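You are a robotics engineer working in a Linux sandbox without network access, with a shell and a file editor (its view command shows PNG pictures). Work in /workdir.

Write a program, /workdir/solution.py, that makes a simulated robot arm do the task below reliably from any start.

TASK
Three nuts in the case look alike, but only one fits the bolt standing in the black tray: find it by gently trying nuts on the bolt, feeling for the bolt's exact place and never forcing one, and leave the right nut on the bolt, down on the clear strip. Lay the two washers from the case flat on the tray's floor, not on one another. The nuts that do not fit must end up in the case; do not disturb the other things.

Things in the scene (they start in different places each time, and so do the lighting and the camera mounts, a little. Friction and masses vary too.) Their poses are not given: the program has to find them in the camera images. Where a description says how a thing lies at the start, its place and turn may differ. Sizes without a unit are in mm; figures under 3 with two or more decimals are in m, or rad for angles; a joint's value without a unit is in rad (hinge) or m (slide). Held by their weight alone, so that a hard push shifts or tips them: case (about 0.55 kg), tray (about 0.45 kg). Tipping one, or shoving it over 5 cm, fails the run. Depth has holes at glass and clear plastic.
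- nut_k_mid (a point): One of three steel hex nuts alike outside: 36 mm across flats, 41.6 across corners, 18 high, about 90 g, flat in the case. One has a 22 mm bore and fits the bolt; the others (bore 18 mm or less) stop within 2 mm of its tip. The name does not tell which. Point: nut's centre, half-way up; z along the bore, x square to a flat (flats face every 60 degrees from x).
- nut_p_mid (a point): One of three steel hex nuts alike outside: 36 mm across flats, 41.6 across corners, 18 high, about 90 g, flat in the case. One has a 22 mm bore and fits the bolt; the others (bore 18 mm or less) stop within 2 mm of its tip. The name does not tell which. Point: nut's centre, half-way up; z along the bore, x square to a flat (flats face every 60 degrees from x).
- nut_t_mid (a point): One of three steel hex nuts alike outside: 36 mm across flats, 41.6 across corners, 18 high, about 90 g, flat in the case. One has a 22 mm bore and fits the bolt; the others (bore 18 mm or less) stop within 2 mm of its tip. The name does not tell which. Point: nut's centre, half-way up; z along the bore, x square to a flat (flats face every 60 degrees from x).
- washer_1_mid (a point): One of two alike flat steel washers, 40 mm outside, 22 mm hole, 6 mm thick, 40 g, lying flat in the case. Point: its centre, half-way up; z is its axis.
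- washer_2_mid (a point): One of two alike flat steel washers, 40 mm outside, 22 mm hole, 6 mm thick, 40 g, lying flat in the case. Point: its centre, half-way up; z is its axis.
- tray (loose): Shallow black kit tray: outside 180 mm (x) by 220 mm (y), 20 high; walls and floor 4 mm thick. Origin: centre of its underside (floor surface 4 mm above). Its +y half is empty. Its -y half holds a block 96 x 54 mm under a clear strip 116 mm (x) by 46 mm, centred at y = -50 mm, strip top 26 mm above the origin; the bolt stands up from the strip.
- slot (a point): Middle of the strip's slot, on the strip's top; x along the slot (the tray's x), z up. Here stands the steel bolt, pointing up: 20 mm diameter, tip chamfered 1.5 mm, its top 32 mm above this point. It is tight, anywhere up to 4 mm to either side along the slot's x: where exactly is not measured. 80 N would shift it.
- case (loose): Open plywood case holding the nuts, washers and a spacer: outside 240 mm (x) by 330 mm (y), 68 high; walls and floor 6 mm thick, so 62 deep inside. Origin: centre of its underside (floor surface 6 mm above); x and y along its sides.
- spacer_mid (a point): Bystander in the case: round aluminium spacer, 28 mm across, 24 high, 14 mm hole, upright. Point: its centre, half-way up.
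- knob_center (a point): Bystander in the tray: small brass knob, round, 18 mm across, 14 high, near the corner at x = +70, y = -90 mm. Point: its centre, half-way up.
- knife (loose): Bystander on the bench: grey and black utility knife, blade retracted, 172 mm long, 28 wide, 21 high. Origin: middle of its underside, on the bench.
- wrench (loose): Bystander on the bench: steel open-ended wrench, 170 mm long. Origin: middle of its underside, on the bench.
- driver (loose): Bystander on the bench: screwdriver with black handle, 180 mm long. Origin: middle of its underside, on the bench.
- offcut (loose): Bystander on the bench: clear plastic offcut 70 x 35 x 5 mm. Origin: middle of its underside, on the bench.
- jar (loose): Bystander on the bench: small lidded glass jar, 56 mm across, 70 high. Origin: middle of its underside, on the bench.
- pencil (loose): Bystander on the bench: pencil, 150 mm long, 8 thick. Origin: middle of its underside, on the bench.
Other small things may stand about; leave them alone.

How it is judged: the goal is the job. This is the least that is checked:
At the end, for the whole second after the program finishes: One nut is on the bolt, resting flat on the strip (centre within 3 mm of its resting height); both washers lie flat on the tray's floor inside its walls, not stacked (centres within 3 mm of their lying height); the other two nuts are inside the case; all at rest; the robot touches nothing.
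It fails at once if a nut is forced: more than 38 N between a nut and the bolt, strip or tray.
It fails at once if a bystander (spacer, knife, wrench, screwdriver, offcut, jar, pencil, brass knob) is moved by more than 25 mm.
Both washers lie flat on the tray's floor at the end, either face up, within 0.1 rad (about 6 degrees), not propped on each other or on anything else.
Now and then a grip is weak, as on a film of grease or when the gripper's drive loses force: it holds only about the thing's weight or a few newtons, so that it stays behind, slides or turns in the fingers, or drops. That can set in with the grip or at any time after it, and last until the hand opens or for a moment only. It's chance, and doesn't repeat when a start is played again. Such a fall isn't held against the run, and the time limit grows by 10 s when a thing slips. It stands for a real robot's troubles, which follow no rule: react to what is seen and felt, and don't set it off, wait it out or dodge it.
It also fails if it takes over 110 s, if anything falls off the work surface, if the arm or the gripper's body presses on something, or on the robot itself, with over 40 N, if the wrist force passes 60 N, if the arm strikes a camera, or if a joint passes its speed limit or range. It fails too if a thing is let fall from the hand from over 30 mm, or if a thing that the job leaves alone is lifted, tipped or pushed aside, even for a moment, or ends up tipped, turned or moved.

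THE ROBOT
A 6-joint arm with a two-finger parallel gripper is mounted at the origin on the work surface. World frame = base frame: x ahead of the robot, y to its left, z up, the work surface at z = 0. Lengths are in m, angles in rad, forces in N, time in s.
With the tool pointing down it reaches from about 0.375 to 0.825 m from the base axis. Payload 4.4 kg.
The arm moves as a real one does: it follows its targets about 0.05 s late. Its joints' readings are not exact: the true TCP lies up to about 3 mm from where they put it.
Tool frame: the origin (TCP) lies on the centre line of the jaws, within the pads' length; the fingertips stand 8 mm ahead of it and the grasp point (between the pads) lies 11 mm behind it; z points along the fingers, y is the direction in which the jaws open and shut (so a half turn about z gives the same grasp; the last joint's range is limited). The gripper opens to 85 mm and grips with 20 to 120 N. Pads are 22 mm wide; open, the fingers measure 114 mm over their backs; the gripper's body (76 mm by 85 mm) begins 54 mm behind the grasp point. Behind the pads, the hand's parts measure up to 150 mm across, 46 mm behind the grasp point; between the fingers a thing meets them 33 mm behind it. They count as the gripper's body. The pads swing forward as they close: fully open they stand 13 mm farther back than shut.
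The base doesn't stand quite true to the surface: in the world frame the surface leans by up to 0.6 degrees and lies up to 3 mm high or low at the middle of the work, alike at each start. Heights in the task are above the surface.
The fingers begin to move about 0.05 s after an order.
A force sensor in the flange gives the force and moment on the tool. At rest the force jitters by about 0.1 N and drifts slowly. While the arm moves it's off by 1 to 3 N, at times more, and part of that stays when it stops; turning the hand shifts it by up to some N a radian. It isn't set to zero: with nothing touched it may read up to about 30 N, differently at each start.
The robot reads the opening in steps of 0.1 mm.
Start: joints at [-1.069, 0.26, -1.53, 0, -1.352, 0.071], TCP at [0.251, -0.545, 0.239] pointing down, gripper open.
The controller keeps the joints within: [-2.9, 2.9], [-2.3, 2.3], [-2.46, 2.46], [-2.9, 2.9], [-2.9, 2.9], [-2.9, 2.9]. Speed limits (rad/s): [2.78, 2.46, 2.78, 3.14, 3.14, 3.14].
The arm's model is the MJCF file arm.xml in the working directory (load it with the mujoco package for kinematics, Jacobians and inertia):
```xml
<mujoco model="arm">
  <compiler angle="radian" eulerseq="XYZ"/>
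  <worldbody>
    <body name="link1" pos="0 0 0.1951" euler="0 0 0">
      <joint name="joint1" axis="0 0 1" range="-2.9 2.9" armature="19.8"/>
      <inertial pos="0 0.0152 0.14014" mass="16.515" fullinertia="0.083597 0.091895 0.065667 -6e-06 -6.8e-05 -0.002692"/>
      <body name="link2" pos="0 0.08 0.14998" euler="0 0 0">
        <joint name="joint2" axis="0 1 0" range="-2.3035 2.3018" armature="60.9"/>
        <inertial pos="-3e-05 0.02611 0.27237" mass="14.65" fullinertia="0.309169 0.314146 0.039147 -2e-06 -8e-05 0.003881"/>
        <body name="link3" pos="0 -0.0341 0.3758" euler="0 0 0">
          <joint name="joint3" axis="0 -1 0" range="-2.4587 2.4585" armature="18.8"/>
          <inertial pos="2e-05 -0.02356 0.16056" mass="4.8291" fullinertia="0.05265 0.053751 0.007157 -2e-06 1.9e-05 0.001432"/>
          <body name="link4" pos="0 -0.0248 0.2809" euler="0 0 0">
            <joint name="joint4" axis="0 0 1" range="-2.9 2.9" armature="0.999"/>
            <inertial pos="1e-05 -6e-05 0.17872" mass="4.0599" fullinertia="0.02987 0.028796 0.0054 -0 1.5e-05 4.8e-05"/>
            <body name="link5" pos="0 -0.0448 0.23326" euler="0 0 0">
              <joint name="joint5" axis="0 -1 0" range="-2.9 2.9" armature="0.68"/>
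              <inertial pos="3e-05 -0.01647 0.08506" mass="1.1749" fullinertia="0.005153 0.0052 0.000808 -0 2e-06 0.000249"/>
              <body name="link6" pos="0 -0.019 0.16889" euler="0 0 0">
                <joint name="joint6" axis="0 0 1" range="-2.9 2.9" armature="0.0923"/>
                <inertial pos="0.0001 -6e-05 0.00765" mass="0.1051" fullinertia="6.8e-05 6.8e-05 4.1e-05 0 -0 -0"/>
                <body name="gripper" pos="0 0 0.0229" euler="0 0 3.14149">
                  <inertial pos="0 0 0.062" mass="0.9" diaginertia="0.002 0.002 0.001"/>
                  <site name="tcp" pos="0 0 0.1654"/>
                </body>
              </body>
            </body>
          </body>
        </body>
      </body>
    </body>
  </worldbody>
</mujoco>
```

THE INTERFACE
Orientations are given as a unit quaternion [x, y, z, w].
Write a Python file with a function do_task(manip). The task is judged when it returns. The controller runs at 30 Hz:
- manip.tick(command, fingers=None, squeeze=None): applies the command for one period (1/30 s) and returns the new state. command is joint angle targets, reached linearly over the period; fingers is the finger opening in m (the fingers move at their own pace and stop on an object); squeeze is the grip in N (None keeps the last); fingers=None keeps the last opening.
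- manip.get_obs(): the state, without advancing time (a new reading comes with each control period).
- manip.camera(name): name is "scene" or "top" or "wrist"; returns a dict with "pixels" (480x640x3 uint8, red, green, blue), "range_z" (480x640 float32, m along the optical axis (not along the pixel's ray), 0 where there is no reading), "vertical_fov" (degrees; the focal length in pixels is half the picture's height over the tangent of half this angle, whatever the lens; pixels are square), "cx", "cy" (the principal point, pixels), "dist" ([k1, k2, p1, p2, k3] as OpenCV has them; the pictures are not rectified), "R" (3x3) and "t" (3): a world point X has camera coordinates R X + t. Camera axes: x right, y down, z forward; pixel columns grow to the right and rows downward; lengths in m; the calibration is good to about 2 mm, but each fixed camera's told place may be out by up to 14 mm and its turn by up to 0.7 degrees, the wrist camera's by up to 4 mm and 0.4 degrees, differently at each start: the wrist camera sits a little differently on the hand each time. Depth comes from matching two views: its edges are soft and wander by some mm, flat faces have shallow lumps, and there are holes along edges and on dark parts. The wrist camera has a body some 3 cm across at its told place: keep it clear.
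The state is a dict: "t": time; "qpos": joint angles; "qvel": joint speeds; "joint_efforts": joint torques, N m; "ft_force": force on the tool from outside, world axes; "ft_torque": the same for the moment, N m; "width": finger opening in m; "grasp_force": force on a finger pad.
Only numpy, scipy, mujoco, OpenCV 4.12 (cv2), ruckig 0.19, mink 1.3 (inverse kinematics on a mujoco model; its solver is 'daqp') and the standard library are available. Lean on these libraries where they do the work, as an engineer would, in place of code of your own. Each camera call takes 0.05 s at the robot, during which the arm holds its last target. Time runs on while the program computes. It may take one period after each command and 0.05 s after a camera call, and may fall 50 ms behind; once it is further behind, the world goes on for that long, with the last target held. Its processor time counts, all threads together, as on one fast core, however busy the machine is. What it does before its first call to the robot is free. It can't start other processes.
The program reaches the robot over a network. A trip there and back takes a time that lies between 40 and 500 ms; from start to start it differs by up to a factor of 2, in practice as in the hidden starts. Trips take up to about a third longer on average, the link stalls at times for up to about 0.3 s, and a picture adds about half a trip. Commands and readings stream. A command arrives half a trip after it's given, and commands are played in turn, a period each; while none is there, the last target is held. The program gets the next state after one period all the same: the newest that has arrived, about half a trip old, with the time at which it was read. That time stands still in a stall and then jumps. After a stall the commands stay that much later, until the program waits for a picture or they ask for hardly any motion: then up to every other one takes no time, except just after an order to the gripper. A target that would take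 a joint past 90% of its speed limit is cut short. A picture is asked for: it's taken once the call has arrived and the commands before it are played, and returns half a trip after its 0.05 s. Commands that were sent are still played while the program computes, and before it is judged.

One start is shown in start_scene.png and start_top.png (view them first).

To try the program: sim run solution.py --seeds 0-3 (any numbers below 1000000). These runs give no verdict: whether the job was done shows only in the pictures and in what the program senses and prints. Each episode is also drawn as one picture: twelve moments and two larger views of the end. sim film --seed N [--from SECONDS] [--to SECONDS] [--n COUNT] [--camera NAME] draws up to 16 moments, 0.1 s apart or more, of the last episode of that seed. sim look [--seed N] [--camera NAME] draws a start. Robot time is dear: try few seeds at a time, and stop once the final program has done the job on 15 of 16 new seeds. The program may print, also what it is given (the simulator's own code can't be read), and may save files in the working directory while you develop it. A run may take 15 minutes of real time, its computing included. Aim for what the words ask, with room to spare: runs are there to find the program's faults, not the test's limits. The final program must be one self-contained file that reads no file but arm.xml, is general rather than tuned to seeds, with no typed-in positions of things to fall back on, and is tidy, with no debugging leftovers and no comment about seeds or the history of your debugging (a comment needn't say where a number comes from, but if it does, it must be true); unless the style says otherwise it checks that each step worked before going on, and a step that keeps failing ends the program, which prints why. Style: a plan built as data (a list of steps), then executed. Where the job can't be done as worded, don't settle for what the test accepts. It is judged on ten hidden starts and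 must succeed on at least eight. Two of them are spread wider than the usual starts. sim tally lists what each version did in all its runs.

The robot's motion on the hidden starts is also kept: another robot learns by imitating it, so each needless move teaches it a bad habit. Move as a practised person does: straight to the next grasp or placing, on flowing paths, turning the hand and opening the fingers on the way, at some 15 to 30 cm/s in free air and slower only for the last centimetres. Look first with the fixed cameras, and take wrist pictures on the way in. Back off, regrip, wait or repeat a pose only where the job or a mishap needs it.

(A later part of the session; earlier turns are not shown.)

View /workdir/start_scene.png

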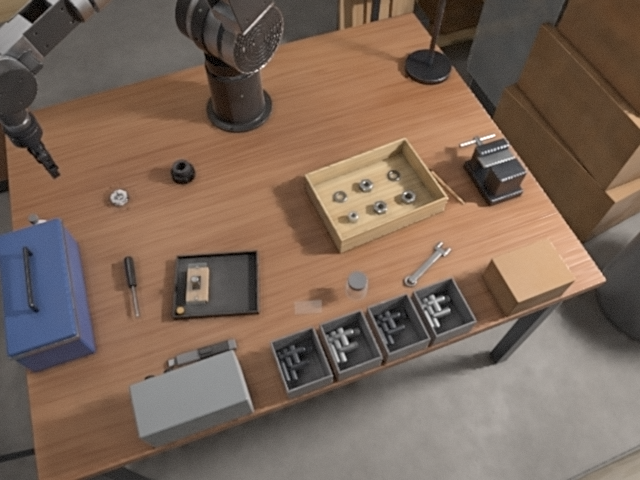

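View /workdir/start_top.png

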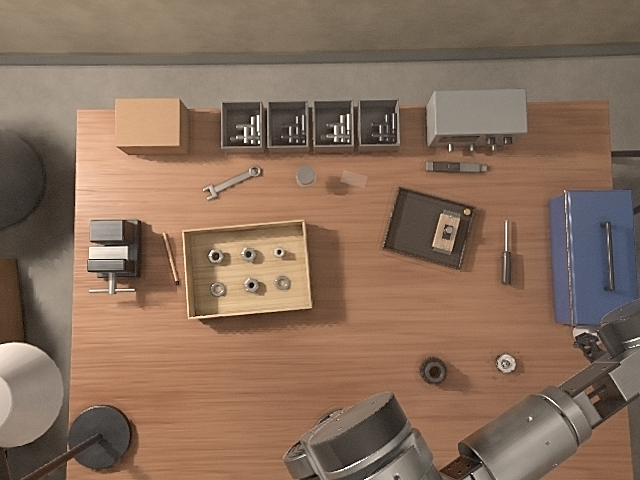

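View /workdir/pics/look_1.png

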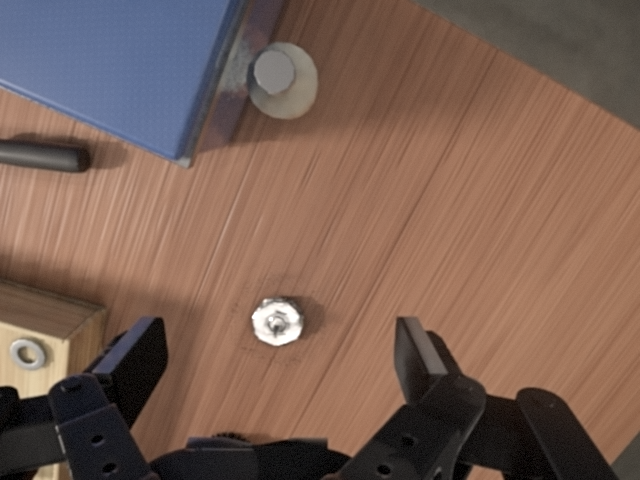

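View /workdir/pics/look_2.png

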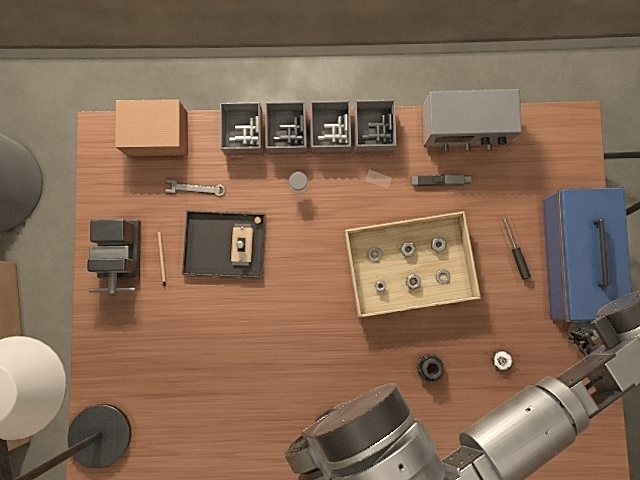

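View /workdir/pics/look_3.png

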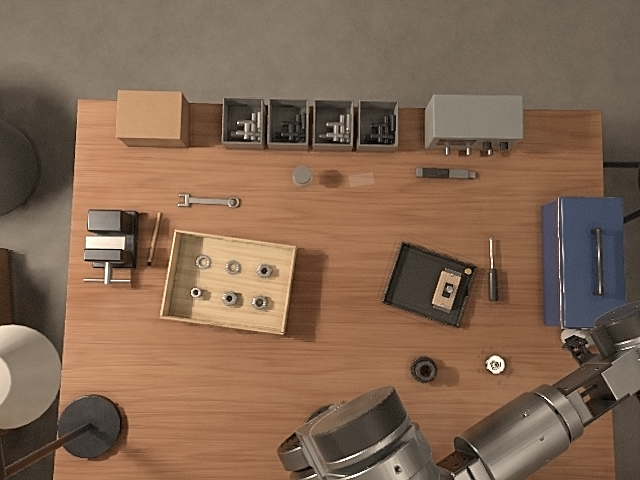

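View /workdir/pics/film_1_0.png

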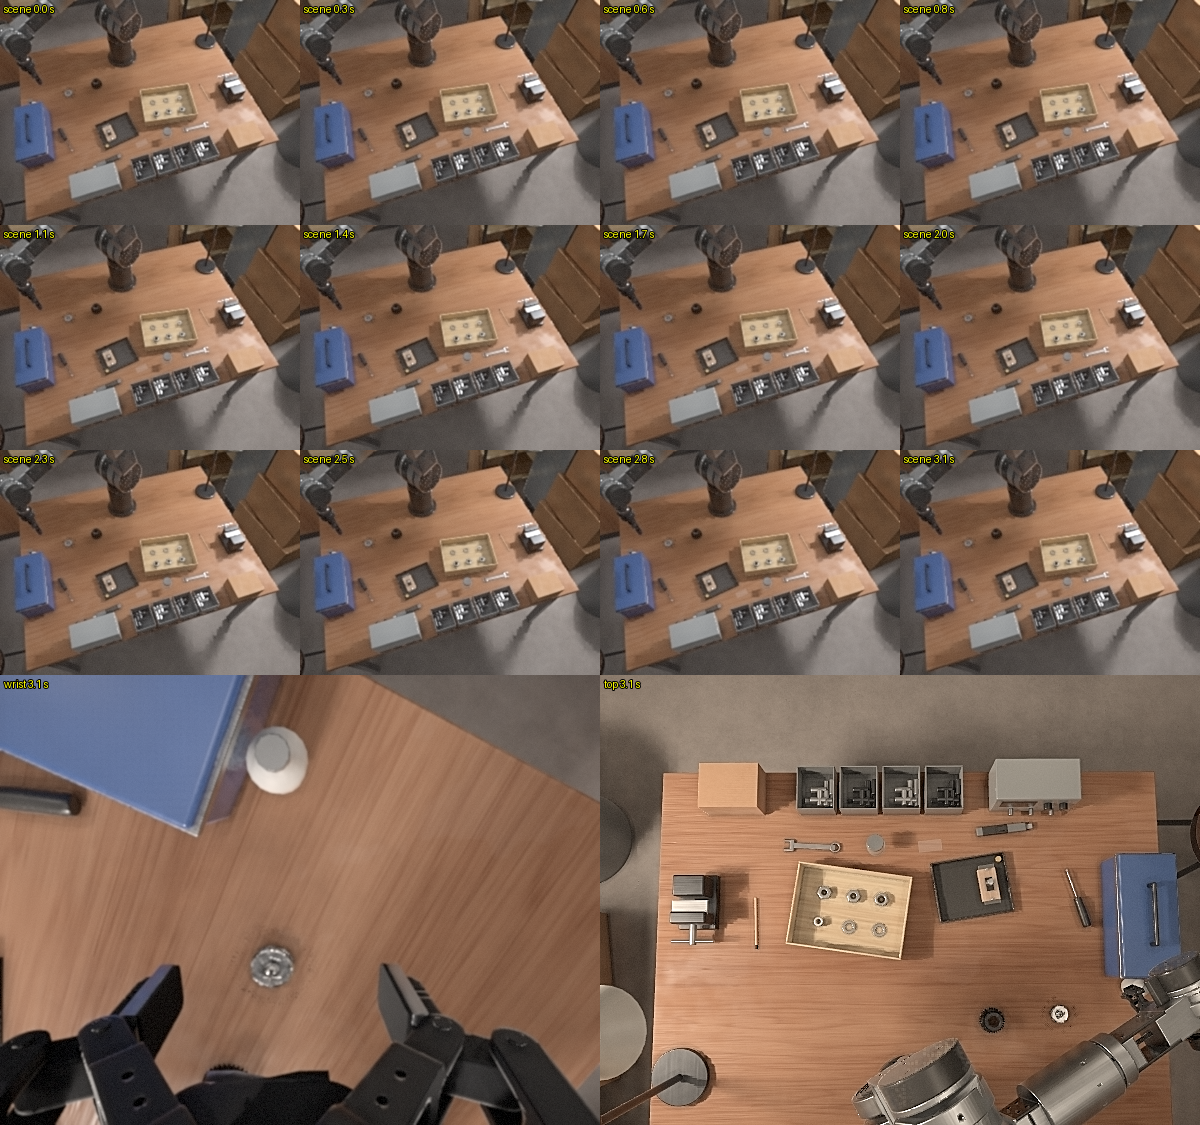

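```bash
cd /workdir; cat > dev/util.py <<'E'
import numpy as np, cv2, pickle, glob
def K(c):
    f=240/np.tan(np.radians(c['vertical_fov'])/2)
    return np.array([[f,0,c['cx']],[0,f,c['cy']],[0,0,1]])
def rays(c):
    u,v=np.meshgrid(np.arange(640.),np.arange(480.))
    p=cv2.undistortPoints(np.stack([u,v],-1).reshape(-1,1,2),K(c),np.asarray(c['dist'])).reshape(480,640,2)
    return np.dstack([p,np.ones((480,640))])
def cloud(c):
    P=rays(c)*c['range_z'][...,None]
    return (P-c['t'])@c['R']
def zimg(c,lo=-0.01,hi=0.08):
    z=cloud(c)[...,2]
    im=cv2.applyColorMap(np.clip((z-lo)/(hi-lo)*255,0,255).astype(np.uint8),cv2.COLORMAP_TURBO)
    im[c['range_z']==0]=0
    return im
E
cat > dev/v0.py <<'E'
import sys; sys.path.insert(0,'dev')
from util import *
import mujoco
d=pickle.load(open(glob.glob('data/p0*')[0],'rb'))
rows=[np.hstack([d[n]['pixels'][...,::-1],zimg(d[n])]) for n in('top','scene','wrist')]
cv2.imwrite('pics/v.png',np.vstack(rows))
m=mujoco.MjModel.from_xml_path('arm.xml');D=mujoco.MjData(m);D.qpos[:]=d['s']['qpos'];mujoco.mj_forward(m,D)
p=D.site_xpos[0];R=D.site_xmat[0].reshape(3,3);print(p,R)
c=d['wrist'];pc=-c['R'].T@c['t'];print(R.T@(pc-p));print(R.T@c['R'].T)
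for n in('top','scene'): print(-d[n]['R'].T@d[n]['t'])
E
python dev/v0.py
```

View /workdir/pics/v.png

```text
[ 0.25041256 -0.54490441  0.23872539] [[ 4.17584165e-01 -9.08638141e-01 -4.39308527e-04]
 [-9.08637635e-01 -4.17584396e-01  9.59154302e-04]
 [-1.05497257e-03 -1.35538769e-06 -9.99999444e-01]]
[ 0.07516486  0.01025735 -0.1349602 ]
[[-3.29366403e-04 -9.56037945e-01 -2.93242800e-01]
 [ 9.99999879e-01 -4.22430889e-04  2.54033847e-04]
 [-3.66740814e-04 -2.93242680e-01  9.56037968e-01]]
[0.40413462 0.04978787 1.63291656]
[ 1.24311489 -0.17433585  1.33202121]
```

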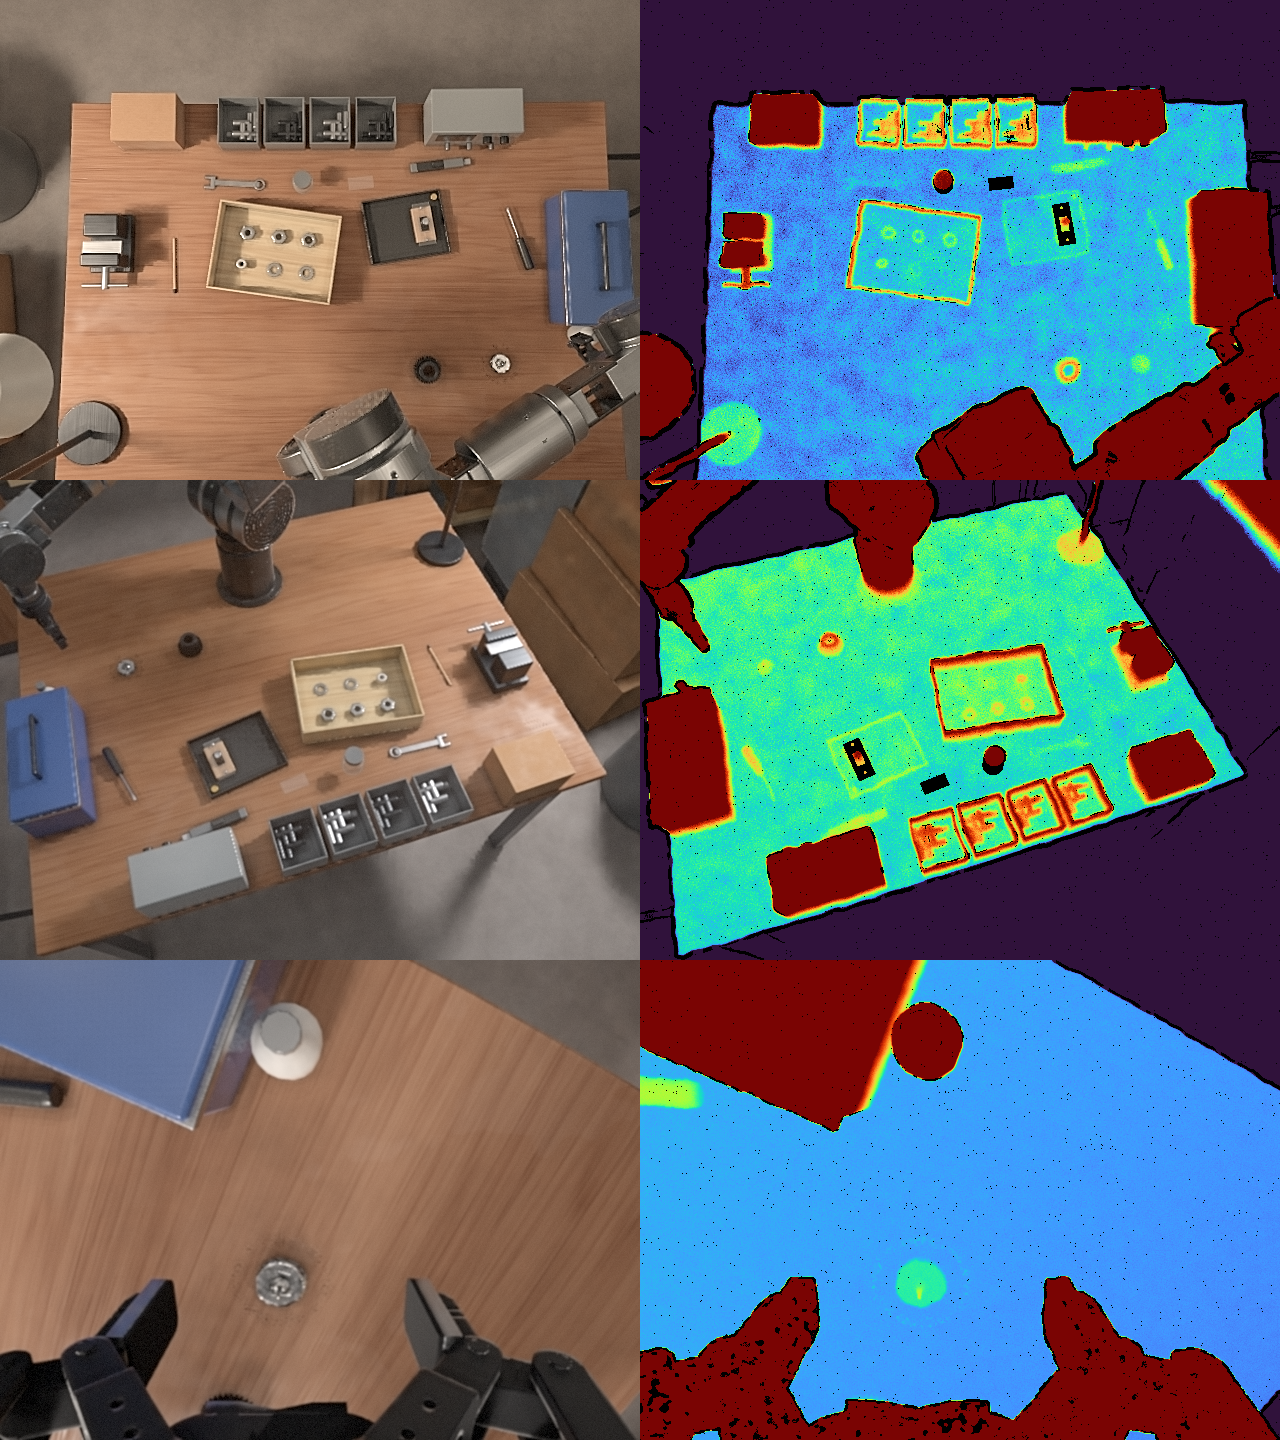

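```bash
cd /workdir; cat > dev/base.py <<'E'
import numpy as np, cv2, mujoco, pickle, time
from scipy.spatial.transform import Rotation
DT=1/30
M=mujoco.MjModel.from_xml_path('arm.xml'); D=mujoco.MjData(M)
def fk(q):
    D.qpos[:]=q; mujoco.mj_kinematics(M,D); mujoco.mj_comPos(M,D)
    return D.site_xpos[0].copy(), D.site_xmat[0].reshape(3,3).copy()
def down(yaw):
    c,s=np.cos(yaw),np.sin(yaw); return np.array([[c,s,0],[s,-c,0],[0,0,-1.]])
def ik(p,yaw,q):
    q=q.copy(); J=np.zeros((6,6))
    for i in range(20):
        a,R=fk(q); e=np.r_[p-a,Rotation.from_matrix(down(yaw)@R.T).as_rotvec()]
        if np.abs(e).max()<1e-6: break
        mujoco.mj_jacSite(M,D,J[:3],J[3:],0); q+=np.linalg.solve(J,e)
    return q
class View:
    def __init__(s,c):
        s.rgb=c['pixels'];s.z=c['range_z'];s.R=np.array(c['R']);s.t=np.array(c['t']);s.dist=np.array(c['dist'])
        s.f=240/np.tan(np.radians(c['vertical_fov'])/2);s.c=np.array([c['cx'],c['cy']])
        s.K=np.array([[s.f,0,s.c[0]],[0,s.f,s.c[1]],[0,0,1]]); s.eye=-s.R.T@s.t
        mx,my=cv2.initUndistortRectifyMap(s.K,s.dist,None,s.K,(640,480),cv2.CV_32FC1)
        s.rgb=cv2.remap(s.rgb,mx,my,cv2.INTER_LINEAR); s.z=cv2.remap(s.z,mx,my,cv2.INTER_NEAREST)
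        u,v=np.meshgrid((np.arange(640)-s.c[0])/s.f,(np.arange(480)-s.c[1])/s.f)
        s.P=(np.dstack([u*s.z,v*s.z,s.z])-s.t)@s.R
        s.P[s.z==0]=np.nan
    def ortho(s,img,x0,y0,z,res,nx,ny,interp=cv2.INTER_LINEAR):
        H=s.K@np.c_[s.R[:,0]*res,s.R[:,1]*res,s.R@[x0,y0,z]+s.t]
        return cv2.warpPerspective(img,H,(nx,ny),flags=interp|cv2.WARP_INVERSE_MAP)
def coarse(c):
    v=View(c); P=v.P[::4,::4].reshape(-1,3); P=P[(P[:,0]>.2)&(P[:,0]<.85)&(abs(P[:,1])<.6)&(abs(P[:,2])<.06)]
    A=np.c_[P[:,:2],np.ones(len(P))]; co=np.array([0,0,np.median(P[:,2])])
    for tol in(.015,.008,.005,.005):
        k=abs(A@co-P[:,2])<tol; co=np.linalg.lstsq(A[k],P[k,2],rcond=None)[0]
    h=(v.P[...,2]-v.P[...,:2]@co[:2]-co[2]).astype(np.float32); z0=co@[.55,0,1]
    res=.005;x0,y0,nx,ny=.15,-.7,160,280
    rim=v.ortho(((h>.035)&(h<.085)).astype(np.float32)-0,x0,y0,z0+.068,res,nx,ny)
    g=v.rgb.max(2).astype(np.float32); med=np.median(g[abs(h)<.005])
    dark=v.ortho(((g<.55*med)&~(h>.03)).astype(np.float32),x0,y0,z0+.01,res,nx,ny)
    X,Y=np.meshgrid(np.arange(-46,47)*res,np.arange(-46,47)*res)
    def best(img,tm,angs):
        b=(-9,)
        img=cv2.copyMakeBorder(img,46,46,46,46,cv2.BORDER_CONSTANT)
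        for a in angs:
            x=X*np.cos(a)+Y*np.sin(a);y=-X*np.sin(a)+Y*np.cos(a)
            _,sc,_,l=cv2.minMaxLoc(cv2.matchTemplate(img,tm(x,y).astype(np.float32),cv2.TM_CCORR))
            b=max(b,(sc,x0+l[0]*res,y0+l[1]*res,a))
        return b
    def case(x,y):
        d=np.maximum(abs(x)-.117,abs(y)-.162); a=abs(d)<.006; b=d<-.02
        return a/a.sum()-b/b.sum()
    def tray(x,y):
        d=np.maximum(abs(x)-.09,abs(y)-.11); bl=(abs(x)<.048)&(abs(y+.05)<.027); a=(d<0)&~bl; b=(d>0)&(d<.015)
        return a/a.sum()-.5*b/b.sum()-.3*bl/bl.sum()
    return co,best(rim,case,np.radians(np.arange(-90,90,3))),best(dark,tray,np.radians(np.arange(-180,180,5)))
class Bot:
    def __init__(s,m):
        s.m=m; s.s=m.get_obs(); s.q=np.array(s.s['qpos']); p,R=fk(s.q); s.x=np.r_[p,np.arctan2(R[1,0],R[0,0])]; s.log=[]; s.pics=[]
    def tick(s,x,**k):
        s.x=np.array(x,float); s.q=ik(s.x[:3],s.x[3],s.q); s.s=s.m.tick(s.q,**k); s.log.append((s.x.copy(),s.s))
    def move(s,x,T=None,**k):
        x=np.array(x,float);a=s.x.copy(); T=T or max(.4,np.linalg.norm(x[:3]-a[:3])/.25,abs(x[3]-a[3])/.8); n=int(T/DT)
        for i in range(1,n+1):
            u=i/n; s.tick(a+(x-a)*u**3*(10-15*u+6*u*u),**k)
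    def wait(s,T,**k):
        for i in range(int(T/DT)): s.tick(s.x,**k)
    def pic(s,n='wrist'):
        c=s.m.camera(n); s.pics.append((n,s.x.copy(),s.m.get_obs(),c)); return c
    def save(s,tag): pickle.dump((s.log,s.pics),open('data/%s_%d.pkl'%(tag,time.time()*1000),'wb'))
E
cat > dev/t.py <<'E'
exec(open('dev/base.py').read())
import glob
d=pickle.load(open(glob.glob('data/p0*')[0],'rb'))
t=time.time();print(coarse(d['top']),time.time()-t);print(coarse(d['scene']))
E
python dev/t.py
cat dev/base.py > dev/probe1.py; cat >> dev/probe1.py <<'E'
def do_task(m):
    b=Bot(m); co,case,tray=coarse(b.pic('top')); b.pic('scene'); b.pic(); print(co,case,tray)
    def atcase():
        b.move([case[1]-.01,case[2],.2,0]); b.pic()
        b.move([case[1]-.03,case[2],.11,0],fingers=.056); b.pic()
        b.move([case[1]+.03,case[2]+.08,.11,.6]); b.pic()
        b.move([case[1],case[2],.14,0],fingers=.085)
    def attray():
        a=tray[3]; bx=tray[1]+.05*np.sin(a); by=tray[2]-.05*np.cos(a)
        b.move([tray[1],tray[2],.18,0]); b.pic()
        b.move([bx-.02,by,.12,0]); b.pic()
        b.move([bx-.02,by,.12,.7]); b.pic()
    for f in ([atcase,attray] if case[2]<tray[2] else [attray,atcase]): f()
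    b.save('p1')
E
sim run dev/probe1.py --seeds 1-3
```

```text
(array([-0.00037985, -0.00637644,  0.01107016]), (0.5440181493759155, 0.53, 0.17500000000000004, np.float64(-0.15707963267948966)), (0.8249593377113342, 0.6, -0.18499999999999994, np.float64(0.17453292519943295))) 0.13010501861572266
(array([-0.00565454, -0.00035776,  0.02466231]), (0.7989256381988525, 0.525, 0.17500000000000004, np.float64(-0.15707963267948966)), (0.5194019675254822, 0.585, -0.17499999999999993, np.float64(0.17453292519943295)))
seed 1: ran (10.9 s, 0.13 s of it while the program computed)
  peaks (forces smoothed over 0.04 s; joint_speed as a share of its limit): {'wrist_N': 3.31, 'joint_speed': 0.47}
  printed:
    [-0.0023175  -0.00028576  0.00382894] (0.48607853055000305, 0.47, -0.15999999999999992, np.float64(0.15707963267948966)) (0.4689507484436035, 0.54, 0.3500000000000001, np.float64(3.0543261909900767))
seed 2: ran (10.83 s, 0.14 s of it while the program computed)
  peaks (forces smoothed over 0.04 s; joint_speed as a share of its limit): {'wrist_N': 3.51, 'joint_speed': 0.52}
  printed:
    [ 0.00533672 -0.00512409  0.01343866] (0.5221798419952393, 0.44499999999999995, 0.30000000000000004, np.float64(-0.10471975511965978)) (0.8415601849555969, 0.44999999999999996, -0.24999999999999994, np.float64(-0.3490658503988659))
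seed 3: ran (10.64 s, 0.14 s of it while the program computed)
  peaks (forces smoothed over 0.04 s; joint_speed as a share of its limit): {'wrist_N': 3.29, 'joint_speed': 0.47}
  printed:
    [-0.00021431 -0.01680949  0.0127753 ] (0.5832955837249756, 0.52, -0.19999999999999996, np.float64(0.0)) (0.38820067048072815, 0.495, 0.275, np.float64(2.8797932657906435))
seed 1 drawn, picture: /workdir/pics/film_4_1.png
seed 2 drawn, picture: /workdir/pics/film_4_2.png
seed 3 drawn, picture: /workdir/pics/film_4_3.png
3 run
```

```bash
cd /workdir; cat > dev/v1.py <<'E'
import sys; sys.path.insert(0,'dev')
from util import *
for i,f in enumerate(sorted(glob.glob('data/p1_*'))):
    log,pics=pickle.load(open(f,'rb'))
    ims=[np.hstack([c['pixels'][...,::-1],zimg(c)]) for n,x,s,c in pics[3:]]
    cv2.imwrite('pics/v%d.png'%i,np.vstack(ims[:3]));cv2.imwrite('pics/w%d.png'%i,np.vstack(ims[3:]))
    cv2.imwrite('pics/t%d.png'%i,pics[0][3]['pixels'][...,::-1])
    print(f,[round(s['t'],2) for n,x,s,c in pics])
E
python dev/v1.py
```

View /workdir/pics/v0.png

View /workdir/pics/w0.png

```text
data/p1_1799219832958.pkl [0.18, 0.57, 0.86, 2.89, 3.58, 4.6, 7.67, 8.37, 9.53]
data/p1_1799219833453.pkl [0.18, 0.57, 0.81, 2.82, 3.49, 4.49, 7.48, 8.14, 9.27]
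data/p1_1799219834639.pkl [0.26, 0.63, 0.88, 2.57, 3.23, 4.34, 7.0, 7.67, 8.66]
```

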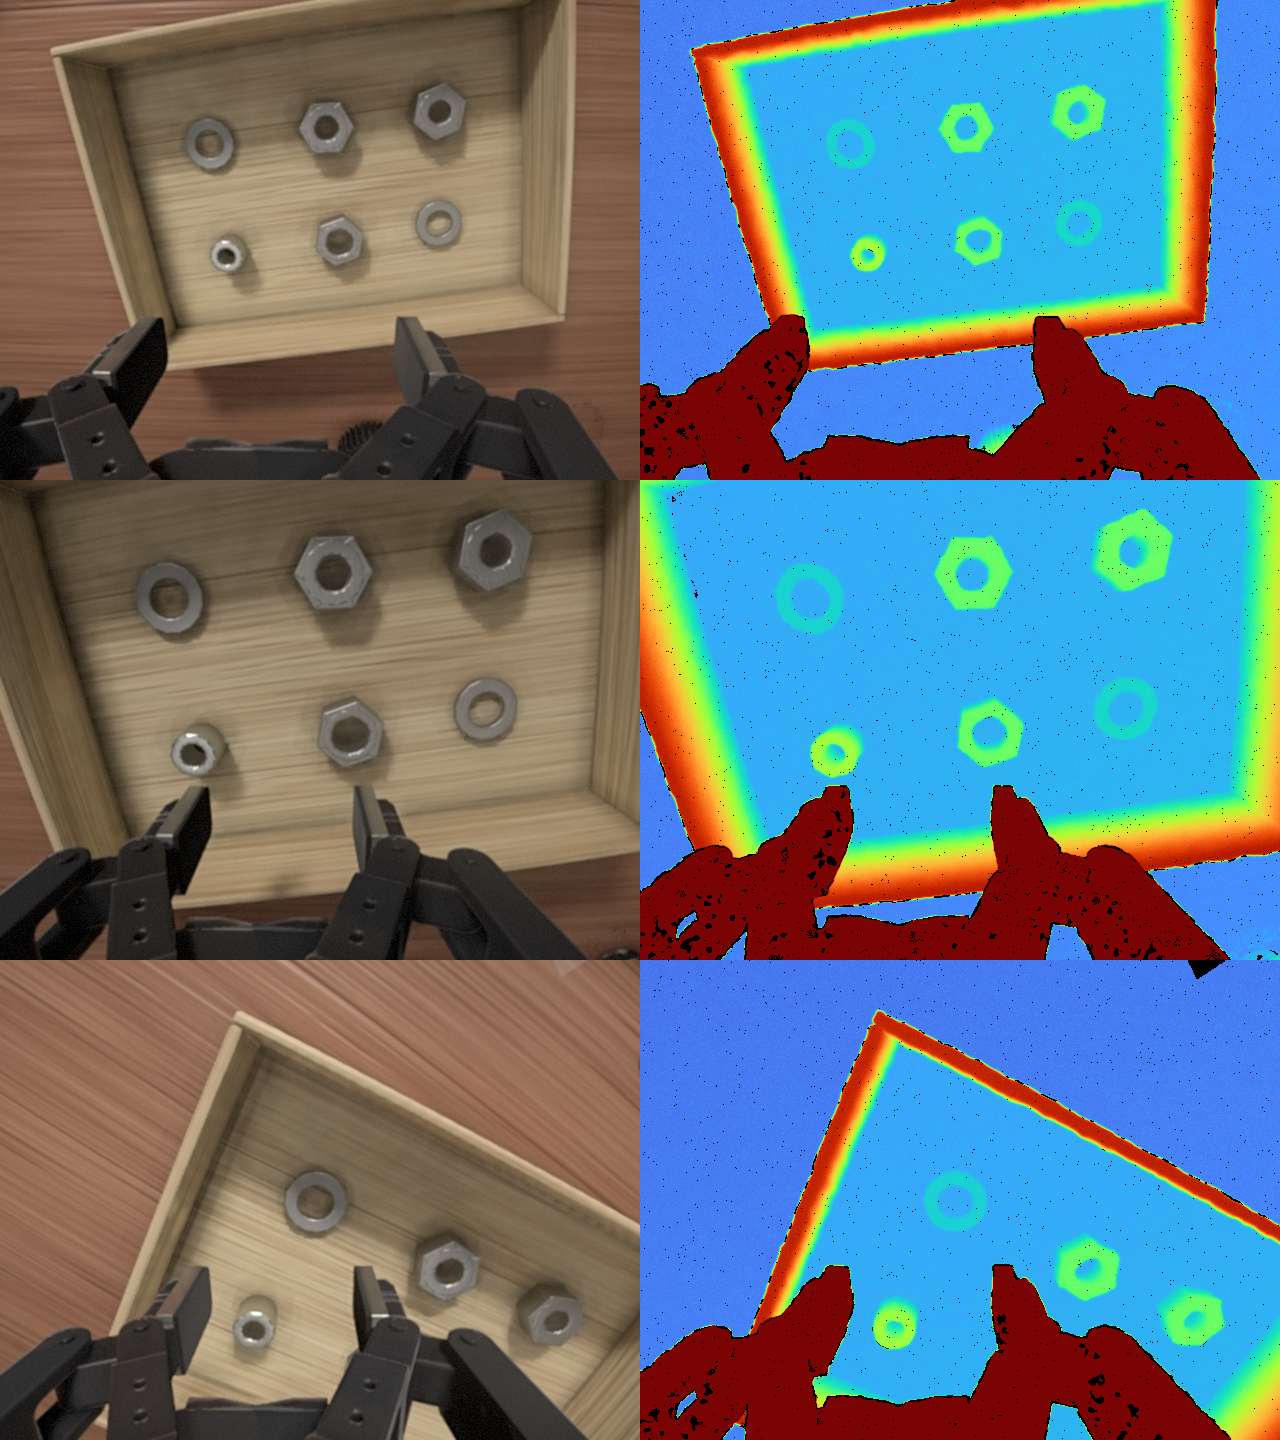

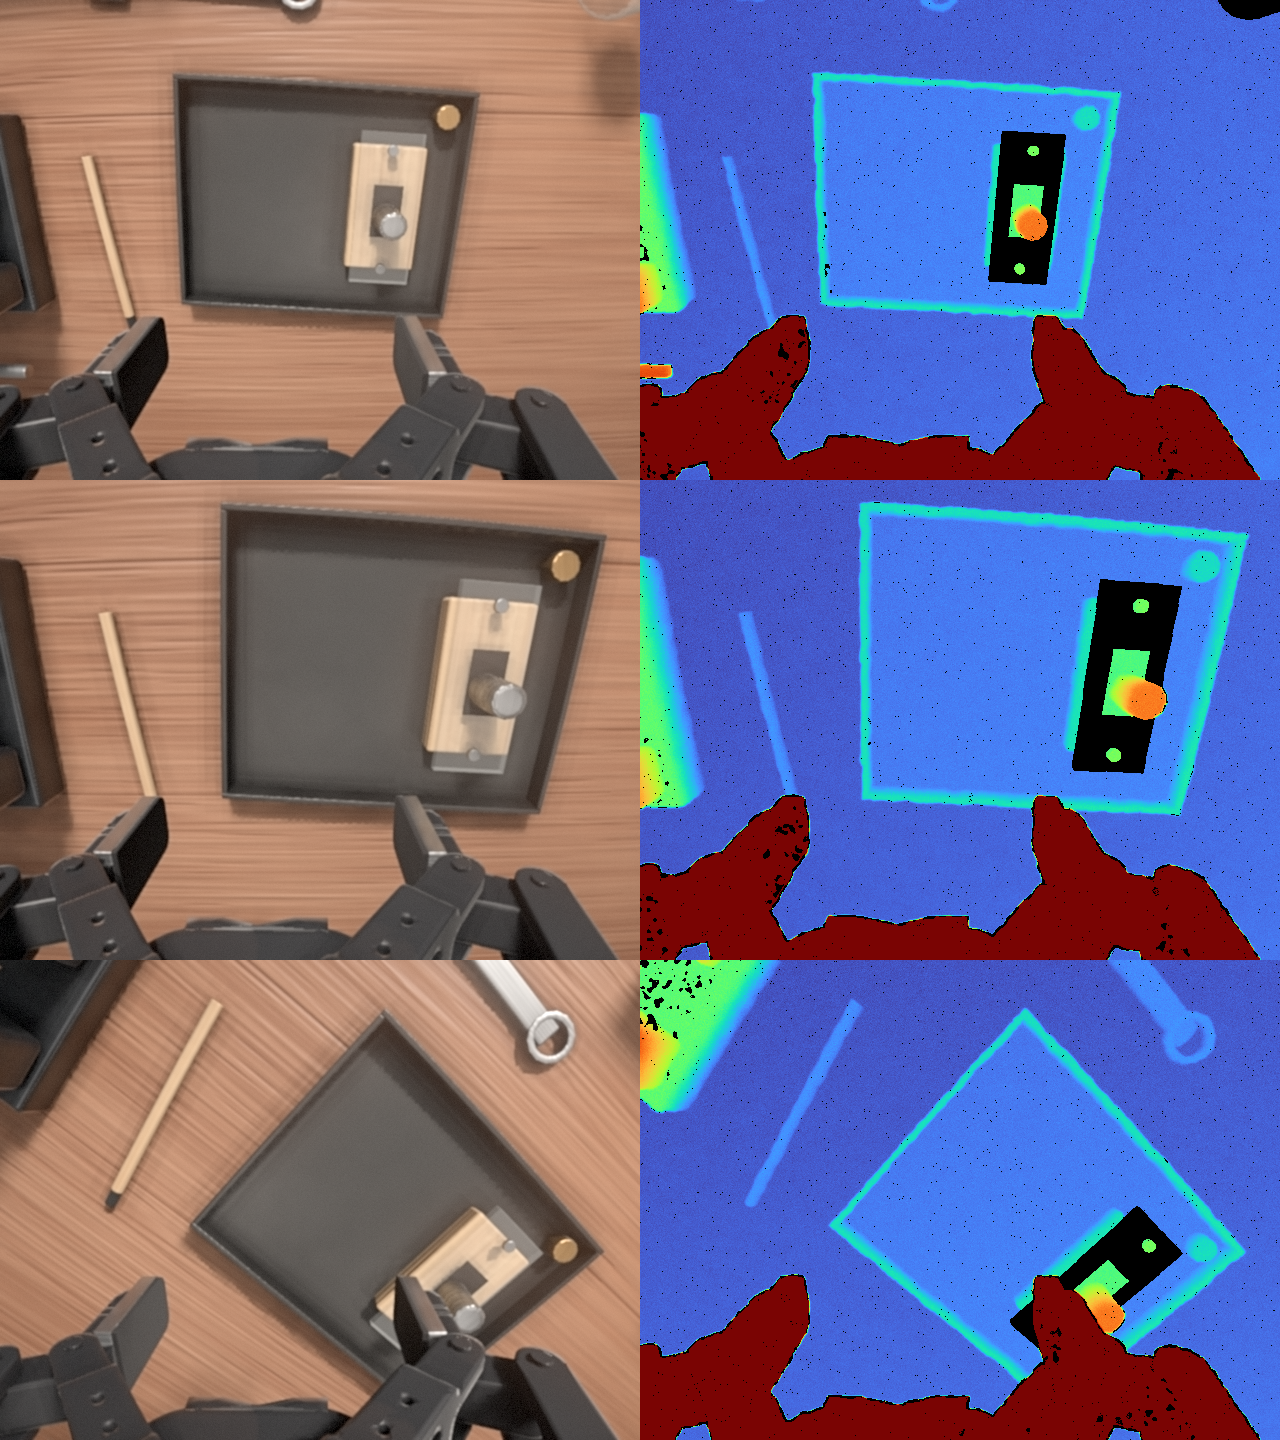

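```bash
cd /workdir; cat > dev/v2.py <<'E'
import sys; sys.path.insert(0,'dev')
exec(open('dev/base.py').read())
from util import *
S=8000
rows=[]
for i,f in enumerate(sorted(glob.glob('data/p1_*'))):
    log,pics=pickle.load(open(f,'rb'))
    for j in (2,):
        n,x,s,c=pics[j]
        p,R=fk(s['qpos']); print(s['width'],R.T@(-c['R'].T@c['t']-p), c['vertical_fov'],c['cx'],c['cy'],c['dist'])
        P=(cloud(c)[c['range_z']>0]-p)@R
        P=P[(P[:,2]<.02)&(P[:,2]>-.05)&(abs(P[:,1])<.07)]
        row=[]
        for sg in(-1,1):
            Q=P[P[:,1]*sg>.03].copy();Q[:,1]*=sg
            for a,oa in((0,-.025),(1,.03)):
                im=np.full((480,360,3),255,np.uint8)
                for k in range(-5,10):
                    cv2.line(im,(int((k*.01-oa)*S),0),(int((k*.01-oa)*S),480),(200,200,200) if k else (0,0,255));cv2.line(im,(0,int((k*.01+.05)*S)),(360,int((k*.01+.05)*S)),(200,200,200) if k else (0,0,255))
                for q in Q: cv2.circle(im,(int((q[a]-oa)*S),int((q[2]+.05)*S)),0,(0,0,0))
                row.append(im)
        rows.append(np.hstack(row))
cv2.imwrite('pics/v.png',np.vstack(rows))
c=pics[2][3];d=c['range_z']
dz=cv2.applyColorMap(np.clip((d-.1)/.07*255,0,255).astype(np.uint8),cv2.COLORMAP_TURBO)
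cv2.imwrite('pics/w.png',cv2.resize(np.vstack([c['pixels'][300:420,90:490,::-1],dz[300:420,90:490]]),None,fx=4,fy=4,interpolation=0))
E
python dev/v2.py
```

View /workdir/pics/v.png

View /workdir/pics/w.png

```text
0.085375 [ 0.07516744  0.01026173 -0.13496338] 63.026888411949585 312.8725690887525 243.4636766881274 [-0.05691676  0.          0.          0.          0.        ]
0.085375 [ 0.07516669  0.01025668 -0.13496645] 63.026888411949585 312.8725690887525 243.4636766881274 [-0.05691676  0.          0.          0.          0.        ]
0.085375 [ 0.0751689   0.01025939 -0.13496457] 63.026888411949585 312.8725690887525 243.4636766881274 [-0.05691676  0.          0.          0.          0.        ]
```

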